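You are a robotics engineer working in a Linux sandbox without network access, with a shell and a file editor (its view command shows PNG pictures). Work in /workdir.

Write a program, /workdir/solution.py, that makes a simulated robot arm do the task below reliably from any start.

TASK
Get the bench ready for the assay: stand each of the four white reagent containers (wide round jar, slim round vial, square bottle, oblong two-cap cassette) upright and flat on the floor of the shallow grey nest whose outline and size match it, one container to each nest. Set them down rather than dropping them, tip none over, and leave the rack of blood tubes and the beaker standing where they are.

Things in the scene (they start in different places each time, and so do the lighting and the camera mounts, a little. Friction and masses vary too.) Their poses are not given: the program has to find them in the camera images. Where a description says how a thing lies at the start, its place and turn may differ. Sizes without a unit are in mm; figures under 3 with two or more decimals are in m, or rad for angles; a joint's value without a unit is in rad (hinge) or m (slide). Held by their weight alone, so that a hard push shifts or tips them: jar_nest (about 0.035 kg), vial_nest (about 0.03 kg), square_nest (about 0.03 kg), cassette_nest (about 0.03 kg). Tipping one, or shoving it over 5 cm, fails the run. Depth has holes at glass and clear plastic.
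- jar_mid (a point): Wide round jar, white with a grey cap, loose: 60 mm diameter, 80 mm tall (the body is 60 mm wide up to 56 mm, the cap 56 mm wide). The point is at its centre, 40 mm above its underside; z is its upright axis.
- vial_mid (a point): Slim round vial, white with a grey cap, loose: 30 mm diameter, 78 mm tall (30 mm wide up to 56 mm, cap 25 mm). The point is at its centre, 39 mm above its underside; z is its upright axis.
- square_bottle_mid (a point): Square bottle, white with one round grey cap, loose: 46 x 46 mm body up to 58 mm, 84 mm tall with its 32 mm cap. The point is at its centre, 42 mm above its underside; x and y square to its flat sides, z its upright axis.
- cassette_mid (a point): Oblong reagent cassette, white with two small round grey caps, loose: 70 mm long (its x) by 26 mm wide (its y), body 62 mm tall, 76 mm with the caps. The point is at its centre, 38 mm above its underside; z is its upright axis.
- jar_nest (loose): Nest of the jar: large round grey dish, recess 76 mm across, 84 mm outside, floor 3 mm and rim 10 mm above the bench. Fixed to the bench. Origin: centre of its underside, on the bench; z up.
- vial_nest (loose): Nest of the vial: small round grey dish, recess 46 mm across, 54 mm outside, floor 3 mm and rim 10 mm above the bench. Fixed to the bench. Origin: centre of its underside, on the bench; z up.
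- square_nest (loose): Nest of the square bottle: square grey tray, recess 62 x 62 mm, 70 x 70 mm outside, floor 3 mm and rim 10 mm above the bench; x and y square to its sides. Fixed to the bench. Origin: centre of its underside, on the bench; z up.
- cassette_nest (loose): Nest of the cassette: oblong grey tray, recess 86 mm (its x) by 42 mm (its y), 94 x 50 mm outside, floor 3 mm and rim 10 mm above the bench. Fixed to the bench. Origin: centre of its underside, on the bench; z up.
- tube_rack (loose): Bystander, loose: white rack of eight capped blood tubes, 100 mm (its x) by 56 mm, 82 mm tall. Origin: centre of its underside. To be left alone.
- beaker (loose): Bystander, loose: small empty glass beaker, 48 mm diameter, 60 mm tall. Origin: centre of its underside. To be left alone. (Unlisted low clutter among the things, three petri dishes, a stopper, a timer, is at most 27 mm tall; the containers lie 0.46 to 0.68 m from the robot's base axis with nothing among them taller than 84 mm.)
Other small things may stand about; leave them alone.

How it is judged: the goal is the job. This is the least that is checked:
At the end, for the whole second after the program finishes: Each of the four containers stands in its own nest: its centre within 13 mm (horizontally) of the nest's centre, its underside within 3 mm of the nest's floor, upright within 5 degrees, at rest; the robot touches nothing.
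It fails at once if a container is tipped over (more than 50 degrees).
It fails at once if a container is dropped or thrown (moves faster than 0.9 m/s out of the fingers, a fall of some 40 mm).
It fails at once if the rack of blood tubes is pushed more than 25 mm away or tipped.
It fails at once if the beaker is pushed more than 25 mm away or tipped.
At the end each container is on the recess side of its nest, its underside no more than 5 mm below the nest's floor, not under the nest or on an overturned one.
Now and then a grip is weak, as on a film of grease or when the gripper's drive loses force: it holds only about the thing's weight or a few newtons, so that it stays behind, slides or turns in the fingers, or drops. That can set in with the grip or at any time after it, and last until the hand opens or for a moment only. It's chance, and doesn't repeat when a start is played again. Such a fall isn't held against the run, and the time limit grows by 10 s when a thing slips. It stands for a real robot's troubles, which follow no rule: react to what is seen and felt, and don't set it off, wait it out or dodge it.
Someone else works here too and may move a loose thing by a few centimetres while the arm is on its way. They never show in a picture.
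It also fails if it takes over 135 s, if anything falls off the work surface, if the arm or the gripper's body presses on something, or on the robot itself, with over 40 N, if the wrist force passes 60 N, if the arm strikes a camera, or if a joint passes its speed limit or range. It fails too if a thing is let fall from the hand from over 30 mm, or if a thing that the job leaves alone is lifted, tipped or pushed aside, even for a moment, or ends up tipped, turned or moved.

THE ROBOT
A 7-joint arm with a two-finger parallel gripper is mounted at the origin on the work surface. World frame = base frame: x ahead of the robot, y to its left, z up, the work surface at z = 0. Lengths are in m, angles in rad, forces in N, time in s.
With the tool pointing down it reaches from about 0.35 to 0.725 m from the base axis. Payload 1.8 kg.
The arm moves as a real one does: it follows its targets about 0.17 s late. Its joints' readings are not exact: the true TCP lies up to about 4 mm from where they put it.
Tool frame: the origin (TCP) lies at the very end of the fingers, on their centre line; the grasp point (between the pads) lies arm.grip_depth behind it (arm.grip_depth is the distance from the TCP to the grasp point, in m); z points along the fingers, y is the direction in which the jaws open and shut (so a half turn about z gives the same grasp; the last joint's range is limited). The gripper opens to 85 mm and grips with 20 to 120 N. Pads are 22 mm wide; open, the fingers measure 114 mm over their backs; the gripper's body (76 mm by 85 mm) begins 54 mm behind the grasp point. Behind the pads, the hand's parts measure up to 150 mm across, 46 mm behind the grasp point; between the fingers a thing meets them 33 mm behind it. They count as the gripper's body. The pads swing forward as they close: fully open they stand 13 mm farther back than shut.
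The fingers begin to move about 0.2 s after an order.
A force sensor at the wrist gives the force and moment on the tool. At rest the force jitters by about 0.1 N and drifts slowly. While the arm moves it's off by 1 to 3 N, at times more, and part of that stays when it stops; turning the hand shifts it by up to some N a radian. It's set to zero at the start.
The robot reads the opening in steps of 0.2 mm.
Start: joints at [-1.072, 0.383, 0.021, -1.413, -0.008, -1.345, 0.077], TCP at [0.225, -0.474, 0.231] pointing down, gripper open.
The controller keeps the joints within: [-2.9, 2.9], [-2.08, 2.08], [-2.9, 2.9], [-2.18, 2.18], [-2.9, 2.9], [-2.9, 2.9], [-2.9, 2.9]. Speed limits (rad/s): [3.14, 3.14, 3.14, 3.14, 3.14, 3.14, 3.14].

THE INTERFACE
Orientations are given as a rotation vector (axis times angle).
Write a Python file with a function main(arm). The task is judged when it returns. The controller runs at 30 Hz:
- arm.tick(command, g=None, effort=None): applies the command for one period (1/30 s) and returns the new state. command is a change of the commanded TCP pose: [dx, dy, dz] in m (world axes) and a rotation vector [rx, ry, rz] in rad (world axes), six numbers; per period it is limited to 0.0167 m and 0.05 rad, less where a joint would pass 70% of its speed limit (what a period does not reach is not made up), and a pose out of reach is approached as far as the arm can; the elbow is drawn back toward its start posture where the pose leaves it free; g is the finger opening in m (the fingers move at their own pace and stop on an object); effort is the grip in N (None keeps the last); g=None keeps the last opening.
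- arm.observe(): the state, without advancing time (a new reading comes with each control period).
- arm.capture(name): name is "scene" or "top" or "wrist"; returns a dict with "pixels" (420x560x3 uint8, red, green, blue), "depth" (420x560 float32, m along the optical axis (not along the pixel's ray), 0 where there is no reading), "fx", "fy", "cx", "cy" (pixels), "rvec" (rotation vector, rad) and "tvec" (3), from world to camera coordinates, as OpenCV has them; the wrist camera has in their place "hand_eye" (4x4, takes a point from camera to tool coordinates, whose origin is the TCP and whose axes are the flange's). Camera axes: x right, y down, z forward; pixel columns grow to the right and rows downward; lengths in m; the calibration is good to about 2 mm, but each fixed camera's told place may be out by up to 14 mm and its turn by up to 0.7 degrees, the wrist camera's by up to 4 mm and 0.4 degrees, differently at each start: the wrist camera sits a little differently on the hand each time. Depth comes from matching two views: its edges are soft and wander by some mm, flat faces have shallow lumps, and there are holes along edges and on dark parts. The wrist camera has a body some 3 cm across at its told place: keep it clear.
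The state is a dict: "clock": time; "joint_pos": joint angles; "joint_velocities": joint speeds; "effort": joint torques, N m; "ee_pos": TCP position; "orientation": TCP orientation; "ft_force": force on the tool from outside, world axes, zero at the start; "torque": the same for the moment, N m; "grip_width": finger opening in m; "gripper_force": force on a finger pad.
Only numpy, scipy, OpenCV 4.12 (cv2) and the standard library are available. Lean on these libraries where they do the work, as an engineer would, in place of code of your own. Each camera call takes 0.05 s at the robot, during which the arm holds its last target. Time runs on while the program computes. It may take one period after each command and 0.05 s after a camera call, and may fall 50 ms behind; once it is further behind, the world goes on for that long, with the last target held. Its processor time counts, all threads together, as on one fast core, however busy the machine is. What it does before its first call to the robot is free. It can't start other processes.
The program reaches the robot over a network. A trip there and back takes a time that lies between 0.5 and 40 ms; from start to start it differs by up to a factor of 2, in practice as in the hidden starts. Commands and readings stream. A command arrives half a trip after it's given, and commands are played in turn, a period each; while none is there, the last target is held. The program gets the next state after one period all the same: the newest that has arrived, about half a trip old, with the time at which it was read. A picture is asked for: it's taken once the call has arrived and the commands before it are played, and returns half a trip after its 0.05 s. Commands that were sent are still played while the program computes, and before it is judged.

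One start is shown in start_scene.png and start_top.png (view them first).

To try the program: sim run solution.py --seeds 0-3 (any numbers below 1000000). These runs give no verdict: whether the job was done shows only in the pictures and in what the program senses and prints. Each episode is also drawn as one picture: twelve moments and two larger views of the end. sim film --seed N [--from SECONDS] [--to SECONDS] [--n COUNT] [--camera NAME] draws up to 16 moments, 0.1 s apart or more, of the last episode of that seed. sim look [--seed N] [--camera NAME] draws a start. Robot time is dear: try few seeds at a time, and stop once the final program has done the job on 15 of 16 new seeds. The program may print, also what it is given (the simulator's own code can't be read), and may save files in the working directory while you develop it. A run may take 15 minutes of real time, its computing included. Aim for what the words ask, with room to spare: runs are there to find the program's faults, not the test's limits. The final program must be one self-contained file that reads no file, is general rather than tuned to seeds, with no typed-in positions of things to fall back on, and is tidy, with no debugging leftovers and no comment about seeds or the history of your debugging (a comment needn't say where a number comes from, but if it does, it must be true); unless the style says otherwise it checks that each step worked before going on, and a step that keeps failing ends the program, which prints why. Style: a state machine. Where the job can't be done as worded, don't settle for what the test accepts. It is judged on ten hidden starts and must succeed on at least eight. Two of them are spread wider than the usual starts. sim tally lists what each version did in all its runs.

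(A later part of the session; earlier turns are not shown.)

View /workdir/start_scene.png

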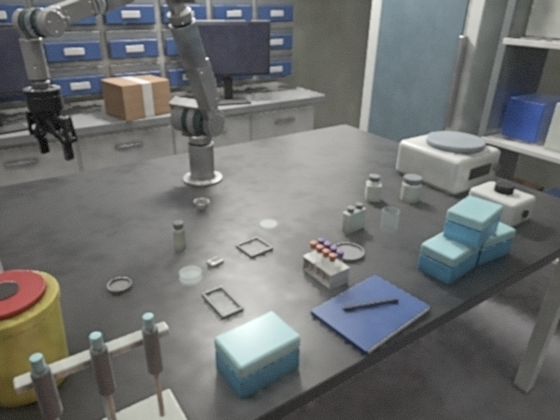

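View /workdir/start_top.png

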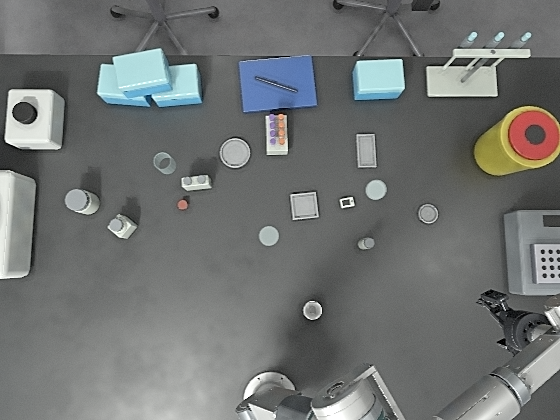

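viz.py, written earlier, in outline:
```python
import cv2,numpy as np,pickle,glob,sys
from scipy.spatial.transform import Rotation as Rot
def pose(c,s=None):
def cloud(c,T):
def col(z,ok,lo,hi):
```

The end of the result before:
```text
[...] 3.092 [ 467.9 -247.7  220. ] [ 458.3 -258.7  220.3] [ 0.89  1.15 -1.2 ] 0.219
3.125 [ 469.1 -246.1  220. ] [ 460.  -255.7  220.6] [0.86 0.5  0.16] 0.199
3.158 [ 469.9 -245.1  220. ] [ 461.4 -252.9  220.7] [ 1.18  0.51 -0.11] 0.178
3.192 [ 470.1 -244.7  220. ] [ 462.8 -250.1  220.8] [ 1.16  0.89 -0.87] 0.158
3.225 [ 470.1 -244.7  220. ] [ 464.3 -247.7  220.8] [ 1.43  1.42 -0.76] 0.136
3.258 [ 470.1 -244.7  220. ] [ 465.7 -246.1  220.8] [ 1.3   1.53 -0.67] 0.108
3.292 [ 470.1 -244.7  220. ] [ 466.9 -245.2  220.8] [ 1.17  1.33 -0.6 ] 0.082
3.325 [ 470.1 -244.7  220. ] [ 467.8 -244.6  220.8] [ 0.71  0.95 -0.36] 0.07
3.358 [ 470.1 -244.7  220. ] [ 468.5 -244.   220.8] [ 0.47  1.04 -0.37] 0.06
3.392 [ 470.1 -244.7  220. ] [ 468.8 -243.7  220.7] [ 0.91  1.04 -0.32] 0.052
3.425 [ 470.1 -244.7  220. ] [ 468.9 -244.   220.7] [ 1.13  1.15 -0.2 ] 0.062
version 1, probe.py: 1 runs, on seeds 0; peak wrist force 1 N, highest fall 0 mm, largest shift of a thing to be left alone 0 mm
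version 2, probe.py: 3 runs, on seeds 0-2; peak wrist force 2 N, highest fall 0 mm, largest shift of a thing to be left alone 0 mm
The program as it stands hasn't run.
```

```bash
cd /workdir; cat > solution.py <<'E'
"""Stand four reagent containers in their matching nests.

All measuring is done in the wrist camera's depth pictures.  A survey finds the containers and
nests and builds a height map of the bench.  Each container is then gripped from above, carried
low around the other things, lined up with its nest (both seen in one picture), lowered until it
touches, released and inspected.  `Job` is the state machine that orders these steps.

Units are m, rad, N and s.  A hand pose is (x, y, z, yaw, pitch): the tool points down, with its
x axis (the camera's side) at `yaw`, and is then turned by `pitch` about the jaw axis.
"""
from collections import Counter
from dataclasses import dataclass
from enum import Enum, auto

import cv2
import numpy as np
from scipy import ndimage
from scipy.optimize import least_squares
from scipy.spatial.transform import Rotation
from skimage_placeholder import nothing

cv2.setNumThreads(1)

RATE = 30                 # control periods a second
NEST_FLOOR = 0.003
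NEST_RIM = 0.010
CLUTTER_HEIGHT = 0.027
BEAKER_HEIGHT = 0.060
BEAKER_RADIUS = 0.024

OPEN = 0.085
GRIP_FORCE = 60.0
GRIP_REACH = 0.044        # how far the TCP goes below a container's top
JAW_PLAY = 0.022          # opening beyond a container's width, on the way in and out
YAW_RANGE = 2.2           # the hand's turn from the radial direction, either way
REACH = 0.72

SURVEY_RADIUS = 0.56
SURVEY_HEIGHT = 0.27
SURVEY_ARC = 0.95
HOVER_HEIGHT = 0.115      # TCP height at which the empty hand clears everything
CARRY_GAP = 0.018         # a carried container's height over the bare bench
CARRY_SPEED = 0.2
MAX_TRIES = 4


# ---------------------------------------------------------------- shapes and frames

@dataclass(frozen=True)
class Kind:
    """A container (origin at the centre of its underside) and the nest that matches it."""
    name: str
    half: tuple           # half length and half width of the body
    turn: float           # smallest turn that maps the outline onto itself; 0 if round
    shoulder: float       # height of the body
    height: float
    cap_radius: float
    cap_offset: float     # the caps stand at x = +-cap_offset

    @property
    def width(self):
        return 2 * self.half[1]

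    @property
    def radius(self):
        return np.hypot(*self.half) if self.turn else self.half[0]

    def outline_distance(self, x, y, grow=0.0):
        """Signed distance from the body's outline, widened by `grow` on each side."""
        if not self.turn:
            return np.hypot(x, y) - self.half[0] - grow
        return corner_distance(np.abs(x) - self.half[0] - grow, np.abs(y) - self.half[1] - grow)

    def outline(self, grow, z):
        """Points all round the widened outline, at height z."""
        angle = np.linspace(0, 2 * np.pi, 60, endpoint=False)
        ring = np.c_[np.cos(angle), np.sin(angle)]
        if self.turn:
            ring /= np.abs(ring).max(axis=1, keepdims=True)
        return np.c_[ring * np.add(self.half, grow), np.full(len(ring), z)]

    def surface_distance(self, points):
        """Signed distance from the container's surface, for points in its own frame."""
        x, y, z = points.T
        body = corner_distance(self.outline_distance(x, y), np.maximum(-z, z - self.shoulder))
        cap = corner_distance(np.hypot(np.abs(x) - self.cap_offset, y) - self.cap_radius,
                              np.maximum(-z, z - self.height))
        return np.minimum(body, cap)


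KINDS = (
    Kind("jar", (0.030, 0.030), 0.0, 0.056, 0.080, 0.028, 0.0),
    Kind("vial", (0.015, 0.015), 0.0, 0.056, 0.078, 0.0125, 0.0),
    Kind("square bottle", (0.023, 0.023), np.pi / 2, 0.058, 0.084, 0.016, 0.0),
    Kind("cassette", (0.035, 0.013), np.pi, 0.062, 0.076, 0.0105, 0.018),
)
RIM_OFFSET = 0.010        # from a container's outline to the middle of its nest's rim


def corner_distance(a, b):
    """Signed distance from the region where both of two perpendicular distances are negative."""
    return np.hypot(np.maximum(a, 0), np.maximum(b, 0)) + np.minimum(np.maximum(a, b), 0)


def frame(position, rotvec=(0.0, 0.0, 0.0)):
    matrix = np.eye(4)
    matrix[:3, :3] = cv2.Rodrigues(np.array(rotvec, float))[0]
    matrix[:3, 3] = position
    return matrix


def level_frame(x, y, z, yaw):
    return frame((x, y, z), (0, 0, yaw))


def tool_frame(pose):
    return level_frame(*pose[:4]) @ np.diag([1.0, -1, -1, 1]) @ frame((0, 0, 0), (0, pose[4], 0))


def from_frame(matrix, points):
    return points @ matrix[:3, :3].T + matrix[:3, 3]


def into_frame(matrix, points):
    return (points - matrix[:3, 3]) @ matrix[:3, :3]


def yaw_of(matrix):
    return np.arctan2(matrix[1, 0], matrix[0, 0])


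def tilt_of(matrix):
    return np.arccos(np.clip(matrix[2, 2], -1, 1))


def azimuth(position):
    return np.arctan2(position[1], position[0])


def wrap(angle, period):
    """The angle nearest zero that equals `angle` up to whole periods; a period of 0 means any."""
    return (angle + period / 2) % period - period / 2 if period else 0.0


def thin(points, count):
    return points[np.linspace(0, len(points) - 1, min(count, len(points))).astype(int)]


def disc(radius):
    size = 2 * int(np.ceil(radius)) + 1
    return cv2.getStructuringElement(cv2.MORPH_ELLIPSE, (size, size))


# ---------------------------------------------------------------- seeing

class Picture:
    """A wrist depth picture as points in the tool frame, with stray edge pixels marked."""

    def __init__(self, shot, hand_eye, tool):
        self.shot, self.hand_eye, self.tool = shot, hand_eye, tool
        self.depth = depth = cv2.medianBlur(shot["depth"], 3)
        step = cv2.morphologyEx(depth, cv2.MORPH_GRADIENT, np.ones((3, 3), np.uint8))
        self.good = (depth > 0) & (step < 0.035 * depth)
        rows, columns = (np.arange(n, dtype=np.float32) for n in depth.shape)
        self.local = cv2.transform(cv2.merge([
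            depth * ((columns - shot["cx"]) / shot["fx"]).astype(np.float32),
            depth * ((rows - shot["cy"]) / shot["fy"]).astype(np.float32)[:, None],
            depth]), hand_eye[:3])

    def bench_plane(self):
        """(a, b, c) of the bench as it is seen, z = a x + b y + c."""
        points = from_frame(self.tool, self.local[::6, ::6][self.good[::6, ::6]])
        design = np.c_[points[:, :2], np.ones(len(points))]
        plane = np.zeros(3)
        for band in (0.012, 0.005, 0.003, 0.002):
            near = np.abs(points[:, 2] - design @ plane) < band
            if near.sum() > 200:
                plane = np.linalg.lstsq(design[near], points[near, 2], rcond=None)[0]
        return plane

    def corrected_hand_eye(self):
        """The camera's mount, set right by the level bench and by the two open finger pads."""
        a, b, c = self.bench_plane()
        camera = self.tool @ self.hand_eye
        camera[:3, :3] = frame((0, 0, 0), (-b, a, 0))[:3, :3] @ camera[:3, :3]
        camera[2, 3] -= a * camera[0, 3] + b * camera[1, 3] + c
        hand_eye = np.linalg.inv(self.tool) @ camera
        x, y, z = from_frame(hand_eye, into_frame(self.hand_eye, self.local[self.depth > 0])).T
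        pad = (np.abs(x) < 0.006) & (np.abs(z + 0.031) < 0.009)
        faces = [y[pad & (np.abs(y - side * OPEN / 2) < 0.009)] for side in (-1, 1)]
        if min(map(len, faces)) > 50:
            hand_eye[1, 3] -= np.mean([np.median(face) for face in faces])
        return hand_eye

    def container_in_hand(self, kind, guess):
        """The pose in the tool frame of the container between the fingers, or None."""
        points = self.local[::3, ::3][self.good[::3, ::3]]
        x, y, z = points.T
        above_bench = from_frame(self.tool, points)[:, 2] > NEST_RIM + 0.003
        points = points[above_bench & (np.abs(y) < kind.width / 2 - 0.002)
                        & (np.abs(x) < 0.06) & (z > -0.052) & (z < guess[2, 3] + 0.04)]
        points = points[kind.surface_distance(into_frame(guess, points)) < 0.025]
        if len(points) < 60:
            return None
        pose, share = fit_container(kind, thin(points, 300), guess, (0, 2, 4))
        return pose if share > 0.7 else None


def fit_container(kind, points, guess, free):
    """Fit a container to points; `free` picks from shifts (0-2) and turns (3-5) about its middle.

    Returns the pose and the share of the points that lie on its surface.
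    """
    middle = np.array([0, 0, kind.height / 2])
    points = into_frame(guess, points)

    def change(values):
        six = np.zeros(6)
        six[list(free)] = values
        step = frame(six[:3] + middle, six[3:] / kind.height)
        step[:3, 3] -= step[:3, :3] @ middle
        return step

    def misfit(values):
        return np.r_[kind.surface_distance(into_frame(change(values), points)), 0.1 * values]

    fit = least_squares(misfit, np.zeros(len(free)), loss="soft_l1", f_scale=0.001,
                        x_scale=0.01, ftol=1e-3, gtol=None, max_nfev=20)
    return guess @ change(fit.x), np.mean(np.abs(fit.fun[:len(points)]) < 0.003)


class View:
    """A picture laid out on the bench, without the hand and what it holds."""

    def __init__(self, picture, hand_length=0.0):
        self.picture = picture
        self.camera = picture.tool @ picture.hand_eye
        x, y, z = cv2.split(picture.local)
        hand = picture.good & (z < hand_length + 0.004) & (np.abs(x) < 0.05) & (np.abs(y) < 0.08)
        self.hand = cv2.dilate(hand.astype(np.uint8), np.ones((11, 11), np.uint8)) > 0
        self.good = picture.good & ~self.hand
        a, b, c = picture.bench_plane()
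        flatten = np.array([[1, 0, 0, 0], [0, 1, 0, 0], [-a, -b, 1, -c]])
        self.points = cv2.transform(picture.local, flatten @ picture.tool)
        self.height = np.where(self.good, self.points[..., 2], 0)

    def heights_towards(self, points):
        """The height of what is seen in the direction of each point; NaN where it is hidden."""
        shot = self.picture.shot
        x, y, z = into_frame(self.camera, points).T
        column = np.rint(x / z * shot["fx"] + shot["cx"]).astype(int)
        row = np.rint(y / z * shot["fy"] + shot["cy"]).astype(int)
        rows, columns = self.good.shape
        at = row.clip(0, rows - 1), column.clip(0, columns - 1)
        seen = (at[0] == row) & (at[1] == column) & ~self.hand[at] & (self.picture.depth[at] > 0)
        return np.where(seen, self.points[..., 2][at], np.nan)

    def on_plane(self, pixels, z):
        """Where the rays through (column, row) pixels reach the height z."""
        shot = self.picture.shot
        rays = np.c_[(pixels - [shot["cx"], shot["cy"]]) / [shot["fx"], shot["fy"]],
                     np.ones(len(pixels))] @ self.camera[:3, :3].T
        return self.camera[:3, 3] + rays * (z - self.camera[2, 3]) / rays[:, 2:]

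    def clusters(self, mask, cell):
        """The masked points, split into groups that lie apart on the bench."""
        points = self.points[mask]
        if not len(points):
            return []
        cells = ((points[:, :2] - points[:, :2].min(axis=0)) / cell).astype(int)
        grid = np.zeros(cells.max(axis=0) + 1, np.uint8)
        grid[tuple(cells.T)] = 1
        label = cv2.connectedComponents(grid)[1][tuple(cells.T)]
        return [points[label == n] for n in np.flatnonzero(np.bincount(label) > 100)]

    def containers(self):
        """{kind: pose} of the standing containers that are in full view."""
        found = {}
        for points in self.clusters(self.height > 0.032, 0.003):
            top = np.percentile(points[:, 2], 97)
            centre, size, yaw = bounding_box(points)
            fits = []
            for kind in KINDS:
                if (-0.006 < top - kind.height < 0.02
                        and np.abs(size - np.multiply(kind.half, 2)).max() < 0.014):
                    guess = level_frame(*centre, top - kind.height, yaw)
                    pose, share = fit_container(kind, thin(points, 400), guess, range(6))
                    if share > 0.85 and self.shows_caps(kind, pose):
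                        fits.append((share, kind, pose))
            if fits:
                _, kind, pose = max(fits, key=lambda fit: fit[0])
                found[kind] = pose
        return found

    def shows_caps(self, kind, pose):
        """Whether the caps' tops are all seen where `pose` puts them."""
        angle = np.linspace(0, 2 * np.pi, 16, endpoint=False)
        ring = 0.7 * kind.cap_radius * np.c_[np.cos(angle), np.sin(angle), 0 * angle]
        caps = from_frame(pose, np.vstack([ring + [side * kind.cap_offset, 0, kind.height]
                                           for side in (-1, 1)]))
        return np.mean(np.abs(self.heights_towards(caps) - caps[:, 2]) < 0.005) > 0.85

    def rim_mask(self):
        """Pixels at the height of a nest's rim that aren't the foot of something taller."""
        nearby = cv2.dilate(self.height, np.ones((7, 7), np.uint8))
        return (self.height > 0.0062) & (nearby < NEST_RIM + 0.005)

    def nests(self):
        """{kind: pose} of the nests that are in full view."""
        found = {}
        for points in self.clusters(self.rim_mask(), 0.004):
            centre, size, yaw = bounding_box(points)
            for kind in KINDS:
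                if np.abs(size - 2 * np.add(kind.half, RIM_OFFSET + 0.002)).max() < 0.008:
                    pose = self.fit_nest(kind, thin(points, 300), (*centre, yaw), 0.7)
                    if pose is not None:
                        found[kind] = pose
        return found

    def nest_near(self, kind, guess):
        """The pose of a partly hidden nest within some centimetres of `guess`, or None."""
        points = self.points[self.rim_mask()]
        points = points[np.linalg.norm(points - guess[:3, 3], axis=1) < kind.radius + 0.06]
        if len(points) < 100:
            return None
        points = thin(points, 300)
        steps = np.linspace(-0.044, 0.044, 23)
        shifts = np.stack(np.meshgrid(steps, steps), axis=-1).reshape(-1, 2)
        best = []
        for turn in np.linspace(-0.3, 0.3, 5) if kind.turn else [0.0]:
            turned = guess @ level_frame(0, 0, 0, turn)
            x, y, _ = into_frame(turned, points[::2]).T
            gap = kind.outline_distance(x - shifts[:, :1], y - shifts[:, 1:], RIM_OFFSET)
            cost = np.minimum(np.abs(gap), 0.006).mean(axis=1) + 0.003 * np.hypot(*shifts.T)
            centre = from_frame(turned, np.r_[shifts[cost.argmin()], 0])
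            best.append((cost.min(), *centre[:2], yaw_of(turned)))
        return self.fit_nest(kind, points, min(best)[1:], 0.25)

    def fit_nest(self, kind, points, start, share_in_view):
        """Fit a nest's rim to points; None unless the picture bears the result out."""
        def misfit(values):
            x, y, _ = into_frame(level_frame(*values[:2], 0, values[2]), points).T
            return kind.outline_distance(x, y, RIM_OFFSET)

        fit = least_squares(misfit, start, loss="cauchy", f_scale=0.002, x_scale=(0.01, 0.01, 0.3),
                            ftol=1e-3, gtol=None, max_nfev=20)
        pose = level_frame(*fit.x[:2], 0, fit.x[2])
        rim = self.heights_towards(from_frame(pose, kind.outline(RIM_OFFSET, NEST_RIM)))
        around = self.heights_towards(from_frame(pose, kind.outline(RIM_OFFSET + 0.009, NEST_RIM)))
        on_rim, missing = np.mean(np.abs(rim - 0.009) < 0.0045), np.mean(rim < 0.0045)
        spread = np.linalg.svd(fit.jac[:, :2], compute_uv=False)
        borne_out = (on_rim > share_in_view and missing < 0.2 * on_rim
                     and np.mean(around < 0.004) > 0.7 * on_rim and spread[1] > 0.25 * spread[0])
        return pose if borne_out else None

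    def glass(self):
        """Glass leaves holes in the depth: (points under glass, the beaker's place or None)."""
        holes = ((self.picture.depth == 0) & ~self.hand).astype(np.uint8)
        wide = cv2.morphologyEx(holes, cv2.MORPH_OPEN, np.ones((13, 13), np.uint8))
        covered = self.on_plane(np.argwhere(wide)[:, ::-1], 0.008)
        contours, tree = cv2.findContours(holes, cv2.RETR_CCOMP, cv2.CHAIN_APPROX_NONE)
        for contour, links in zip(contours, tree[0] if contours else []):
            if links[3] < 0 or cv2.contourArea(contour) < 300:
                continue
            column, row = contour[:, 0].mean(axis=0).astype(int)
            centre, size, _ = bounding_box(
                self.on_plane(contours[links[3]][:, 0], BEAKER_HEIGHT / 2))
            bench_inside = self.good[row, column] and self.height[row, column] < 0.006
            if bench_inside and abs(size[1] - 2 * BEAKER_RADIUS) < 0.01 and size[0] < 0.085:
                return covered, centre
        return covered, None


def bounding_box(points):
    """Centre, (length, width) and direction of the smallest box round the points, from above."""
    centre, size, degrees = cv2.minAreaRect(np.float32(points[:, :2] * 1000))
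    yaw = np.radians(degrees) + (np.pi / 2 if size[0] < size[1] else 0)
    return np.divide(centre, 1000), np.sort(size)[::-1] / 1000, yaw
E
sed -i '/skimage_placeholder/d' solution.py
cat > t3.py <<'E'
from solution import *
import pickle,glob,time,collections
np.set_printoptions(suppress=True,linewidth=160,precision=1)
for f in sorted(glob.glob('data/p_*')):
    d=pickle.load(open(f,'rb'));he=None;R=collections.defaultdict(list);T=[];N={}
    for i,(s,c) in enumerate(d['w']):
        tool=frame(s['ee_pos'],s['orientation'])
        if he is None:
            he=Picture(c,c['hand_eye'],tool).corrected_hand_eye();print((he-c['hand_eye'])[:3,3]*1e3)
        t=[time.process_time()];p=Picture(c,he,tool);t+=[time.process_time()];v=View(p);t+=[time.process_time()]
        for k,P in v.containers().items():R[k.name].append(np.r_[i,P[:3,3]*1e3,np.degrees([wrap(yaw_of(P),k.turn),tilt_of(P)])])
        t+=[time.process_time()]
        for k,P in v.nests().items():R['n '+k.name].append(np.r_[i,P[:2,3]*1e3,np.degrees(wrap(yaw_of(P),k.turn))]);N[k]=P
        t+=[time.process_time()]
        b=v.glass()[1]
        if b is not None:R['beaker'].append(np.r_[i,b*1e3])
        t+=[time.process_time()];T.append(np.diff(t))
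        if i>5:
          for k in N:
            P=v.nest_near(k,N[k]@level_frame(.02,-.02,0,.1))
            if P is not None:R['near '+k.name].append(np.r_[i,P[:2,3]*1e3,np.degrees(wrap(yaw_of(P),k.turn))])
    print(np.mean(T,0)*1e3,np.array(p.bench_plane())*1e3)
    for k in sorted(R):print(k,*R[k],sep='  ')
E
OMP_NUM_THREADS=1 python3 t3.py
```

```text
[-0.   2.   0.4]
[ 2.   3.5 14.2  4.7  1.6] [0.2 0.  0. ]
beaker  [  3.  559.5 244.4]  [  4.  562.9 239.1]  [  7.  560.7 234.8]  [  8.  559.3 238.5]  [  9.  556.3 245.1]
cassette  [   0.   448.3 -462.9   -0.1  -56.7    0.6]  [  14.   447.  -463.1   -0.1  -54.9    0.1]
jar  [   0.   438.7 -348.7    0.     0.     0.3]  [   1.   437.3 -348.7    0.     0.     0.4]  [  13.   437.4 -348.5    0.     0.     0.1]  [  14.   438.4 -348.4    0.     0.     0. ]
n cassette  [  3.  398.3 281.3 -65.2]  [  4.  397.9 281.8 -66. ]  [  5.  398.1 281.4 -66. ]  [  7.  398.4 281.5 -66. ]  [  8.  398.7 281.5 -65.8]
n jar  [  2.  643.2 106.2   0. ]  [  4.  642.9 106.2   0. ]  [  9.  643.1 106.3   0. ]  [ 10.  643.4 106.    0. ]
n square bottle  [   1.   598.9 -203.   -38.1]  [   2.   598.6 -203.2  -37.9]  [  11.   598.6 -203.1  -37.3]  [  12.   598.7 -203.2  -38.1]  [  13.   598.5 -203.7  -38.3]
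n vial  [  2.  445.6 167.6   0. ]  [  3.  445.8 167.6   0. ]  [  4.  445.6 167.1   0. ]  [  5.  445.2 167.1   0. ]  [  8.  445.8 167.5   0. ]
near cassette  [  6.  398.  281.6 -65.5]  [  7.  398.4 281.5 -66. ]  [  8.  398.7 281.4 -65.8]  [  9.  398.8 281.5 -65.9]
near jar  [  8.  643.1 106.2   0. ]  [  9.  643.  106.7   0. ]  [ 10.  643.4 106.    0. ]
near square bottle  [  10.   598.3 -202.7  -38.5]  [  11.   598.6 -203.1  -37.3]  [  12.   598.7 -203.1  -38.8]  [  13.   598.5 -203.5  -38.4]
near vial  [  7.  445.9 167.5   0. ]  [  8.  445.8 167.6   0. ]  [  9.  446.7 168.3   0. ]  [ 10.  445.9 167.4   0. ]
square bottle  [  10.   653.  -109.7    0.   -37.8    0. ]  [  11.   652.3 -110.7   -0.1  -36.3    0.2]
vial  [  4.  312.8 364.3  -0.3   0.    0.4]  [  5.  312.9 363.6  -0.2   0.    0.5]  [  6.  312.5 363.1  -0.2   0.    0.6]
[-0.  -2.3  1.6]
[ 1.4  3.1 14.4  5.2  1.7] [ 0.2  0.1 -0.1]
beaker  [  3.  543.2 257.7]  [  4.  546.6 252.1]  [  7.  549.  249.8]  [  8.  542.2 252.9]  [  9.  540.8 257.9]
cassette  [   0.   546.9 -328.3   -0.2  -80.6    0.7]  [   1.   546.7 -328.8   -0.2  -81.6    0.5]  [  12.   546.3 -329.1   -0.2  -80.5    0.3]  [  13.   547.1 -328.5   -0.1  -81.2    0.1]
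jar  [ 11.  667.7 -17.9  -0.    0.    0.2]
n cassette  [  2.  627.8 101.8 -18.6]  [  3.  627.8 101.6 -18.9]  [  4.  626.9 101.6 -19.1]  [  8.  627.1 102.3 -19.4]  [  9.  627.5 101.8 -18.8]  [ 10.  627.9 101.5 -18.5]
n jar  [  2.  538.4  21.1   0. ]  [  3.  538.6  21.    0. ]  [  4.  537.8  21.1   0. ]  [  9.  538.7  21.5   0. ]  [ 10.  538.6  21.3   0. ]  [ 11.  538.9  20.6   0. ]
n square bottle  [  4.  443.8 348.4  -6.8]  [  5.  443.7 348.1  -6.8]  [  6.  443.6 348.6  -6.7]  [  7.  444.1 348.3  -7.2]  [  8.  444.5 348.3  -7.7]
n vial  [   0.   537.8 -234.5    0. ]  [   1.   537.4 -234.4    0. ]  [   2.   537.4 -233.8    0. ]  [  11.   537.5 -233.8    0. ]  [  12.   537.8 -234.2    0. ]  [  13.   537.6 -234.7    0. ]
near cassette  [  8.  627.  102.1 -19.4]  [  9.  627.4 102.  -19.4]  [ 10.  627.8 101.7 -19.3]  [ 11.  628.1 101.4 -18.1]
near jar  [  9.  538.7  21.5   0. ]  [ 10.  538.6  21.3   0. ]  [ 11.  539.   20.8   0. ]  [ 12.  539.3  21.2   0. ]
near square bottle  [  6.  443.6 348.6  -6.6]  [  7.  444.  348.5  -7. ]  [  8.  444.6 348.4  -7.8]  [  9.  444.9 348.4  -7.2]
near vial  [  11.   537.3 -233.6    0. ]  [  12.   537.8 -234.2    0. ]  [  13.   537.5 -234.7    0. ]  [  14.   538.2 -234.8    0. ]
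square bottle  [  4.  444.2 439.5  -0.3 -10.5   0.1]  [  5.  443.2 439.9  -0.1 -17.1   0.7]  [  6.  444.5 440.7  -0.3   0.    0.6]  [  7.  444.4 439.1  -0.2 -11.7   0.2]
vial  [   1.   381.7 -247.2   -0.4    0.     0.9]  [  13.   380.4 -246.    -0.2    0.     1.2]
[-0.  -0.5  1.4]
[ 1.3  3.  12.3  5.1  1.5] [ 0.2  0.2 -0.4]
beaker  [  3.  596.3 302. ]  [  7.  598.6 296.1]  [  8.  592.4 301. ]  [  9.  595.1 286.1]
cassette  [   2.   434.  -108.6   -0.5   25.4    1.1]
jar  [   0.   550.6 -369.4   -0.4    0.     0.1]
n cassette  [  4.  475.4 434.4  66.1]  [  5.  474.5 433.8  66.6]  [  6.  474.4 434.1  66. ]  [  7.  475.3 434.   66.1]
n jar  [   0.   572.2 -267.7    0. ]  [   1.   571.8 -266.4    0. ]  [   2.   570.8 -265.9    0. ]  [  11.   571.4 -266.     0. ]  [  12.   572.  -266.3    0. ]  [  13.   572.3 -267.1    0. ]
n square bottle  [  3.  503.6 232.1  33.4]  [  4.  502.7 231.9  32.9]  [  5.  501.8 232.1  32.6]  [  7.  502.7 232.2  33.1]  [  8.  503.3 232.5  33.6]  [  9.  503.9 232.   33.3]
n vial  [  3.  371.4 244.2   0. ]  [  4.  370.1 244.4   0. ]  [  5.  369.2 244.4   0. ]  [  6.  369.6 244.7   0. ]  [  7. 370. 245.   0.]
near cassette  [  6.  474.4 434.1  66. ]  [  7.  475.3 434.   66.1]  [  8.  476.4 434.8  66. ]
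near jar  [  11.   571.4 -266.     0. ]  [  12.   572.  -266.3    0. ]  [  13.   572.3 -267.1    0. ]  [  14.   573.3 -267.7    0. ]
near square bottle  [  6.  502.  232.2  33.5]  [  7.  502.7 232.2  33.1]  [  8.  503.3 232.5  33.6]  [  9.  503.8 232.   33.2]  [ 10.  505.1 232.4  33.6]
near vial  [  6.  369.6 244.7   0. ]  [  7.  370.1 244.9   0. ]
square bottle  [   0.   443.1 -422.1   -0.6   31.4    0.6]  [   1.   442.5 -422.3   -0.5   39.9    1. ]  [  13.   443.8 -422.1   -0.5   43.9    0.4]  [  14.   445.7 -424.5   -0.6  -39.5    0.3]
vial  [  4.  326.3 348.   -0.6   0.    2.3]  [  5.  325.4 345.5  -0.5   0.    1.4]  [  6.  326.8 344.1  -0.5   0.    1.8]
```

```bash
cd /workdir; cat > t4.py <<'E'
from solution import *
from viz import col
import pickle,glob
fs=sorted(glob.glob('data/p_*'));o=[]
for fi,ids,ctr in((1,(4,5,6,7),(.444,.44)),(2,(0,1,13,14),(.443,-.422))):
    d=pickle.load(open(fs[fi],'rb'));r=[];r2=[]
    s,c=d['w'][0];he=Picture(c,c['hand_eye'],frame(s['ee_pos'],s['orientation'])).corrected_hand_eye()
    for i in ids:
        s,c=d['w'][i];v=View(Picture(c,he,frame(s['ee_pos'],s['orientation'])))
        im=np.zeros((400,400,3),'u1');P=v.points[v.good];P=P[np.abs(P[:,:2]-ctr).max(1)<.049];P=P[np.argsort(P[:,2])]
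        C=col(P[None,:,2],P[None,:,2]>-1,0,.09)[0]
        for p,cc in zip(P,C):cv2.circle(im,(int(200-(p[1]-ctr[1])*4e3),int(200-(p[0]-ctr[0])*4e3)),1,cc.tolist(),-1)
        r.append(im)
        q=into_frame(v.camera,np.r_[ctr,.05]);u,w=q[:2]/q[2]*c['fx']+[c['cx'],c['cy']]
        r2.append(cv2.resize(cv2.getRectSubPix(np.ascontiguousarray(c['pixels'][...,::-1]),(160,160),(u,w)),(400,400)))
    o+=[np.hstack(r),np.hstack(r2)]
cv2.imwrite('m.png',np.vstack(o))
E
python3 t4.py
```

View /workdir/m.png

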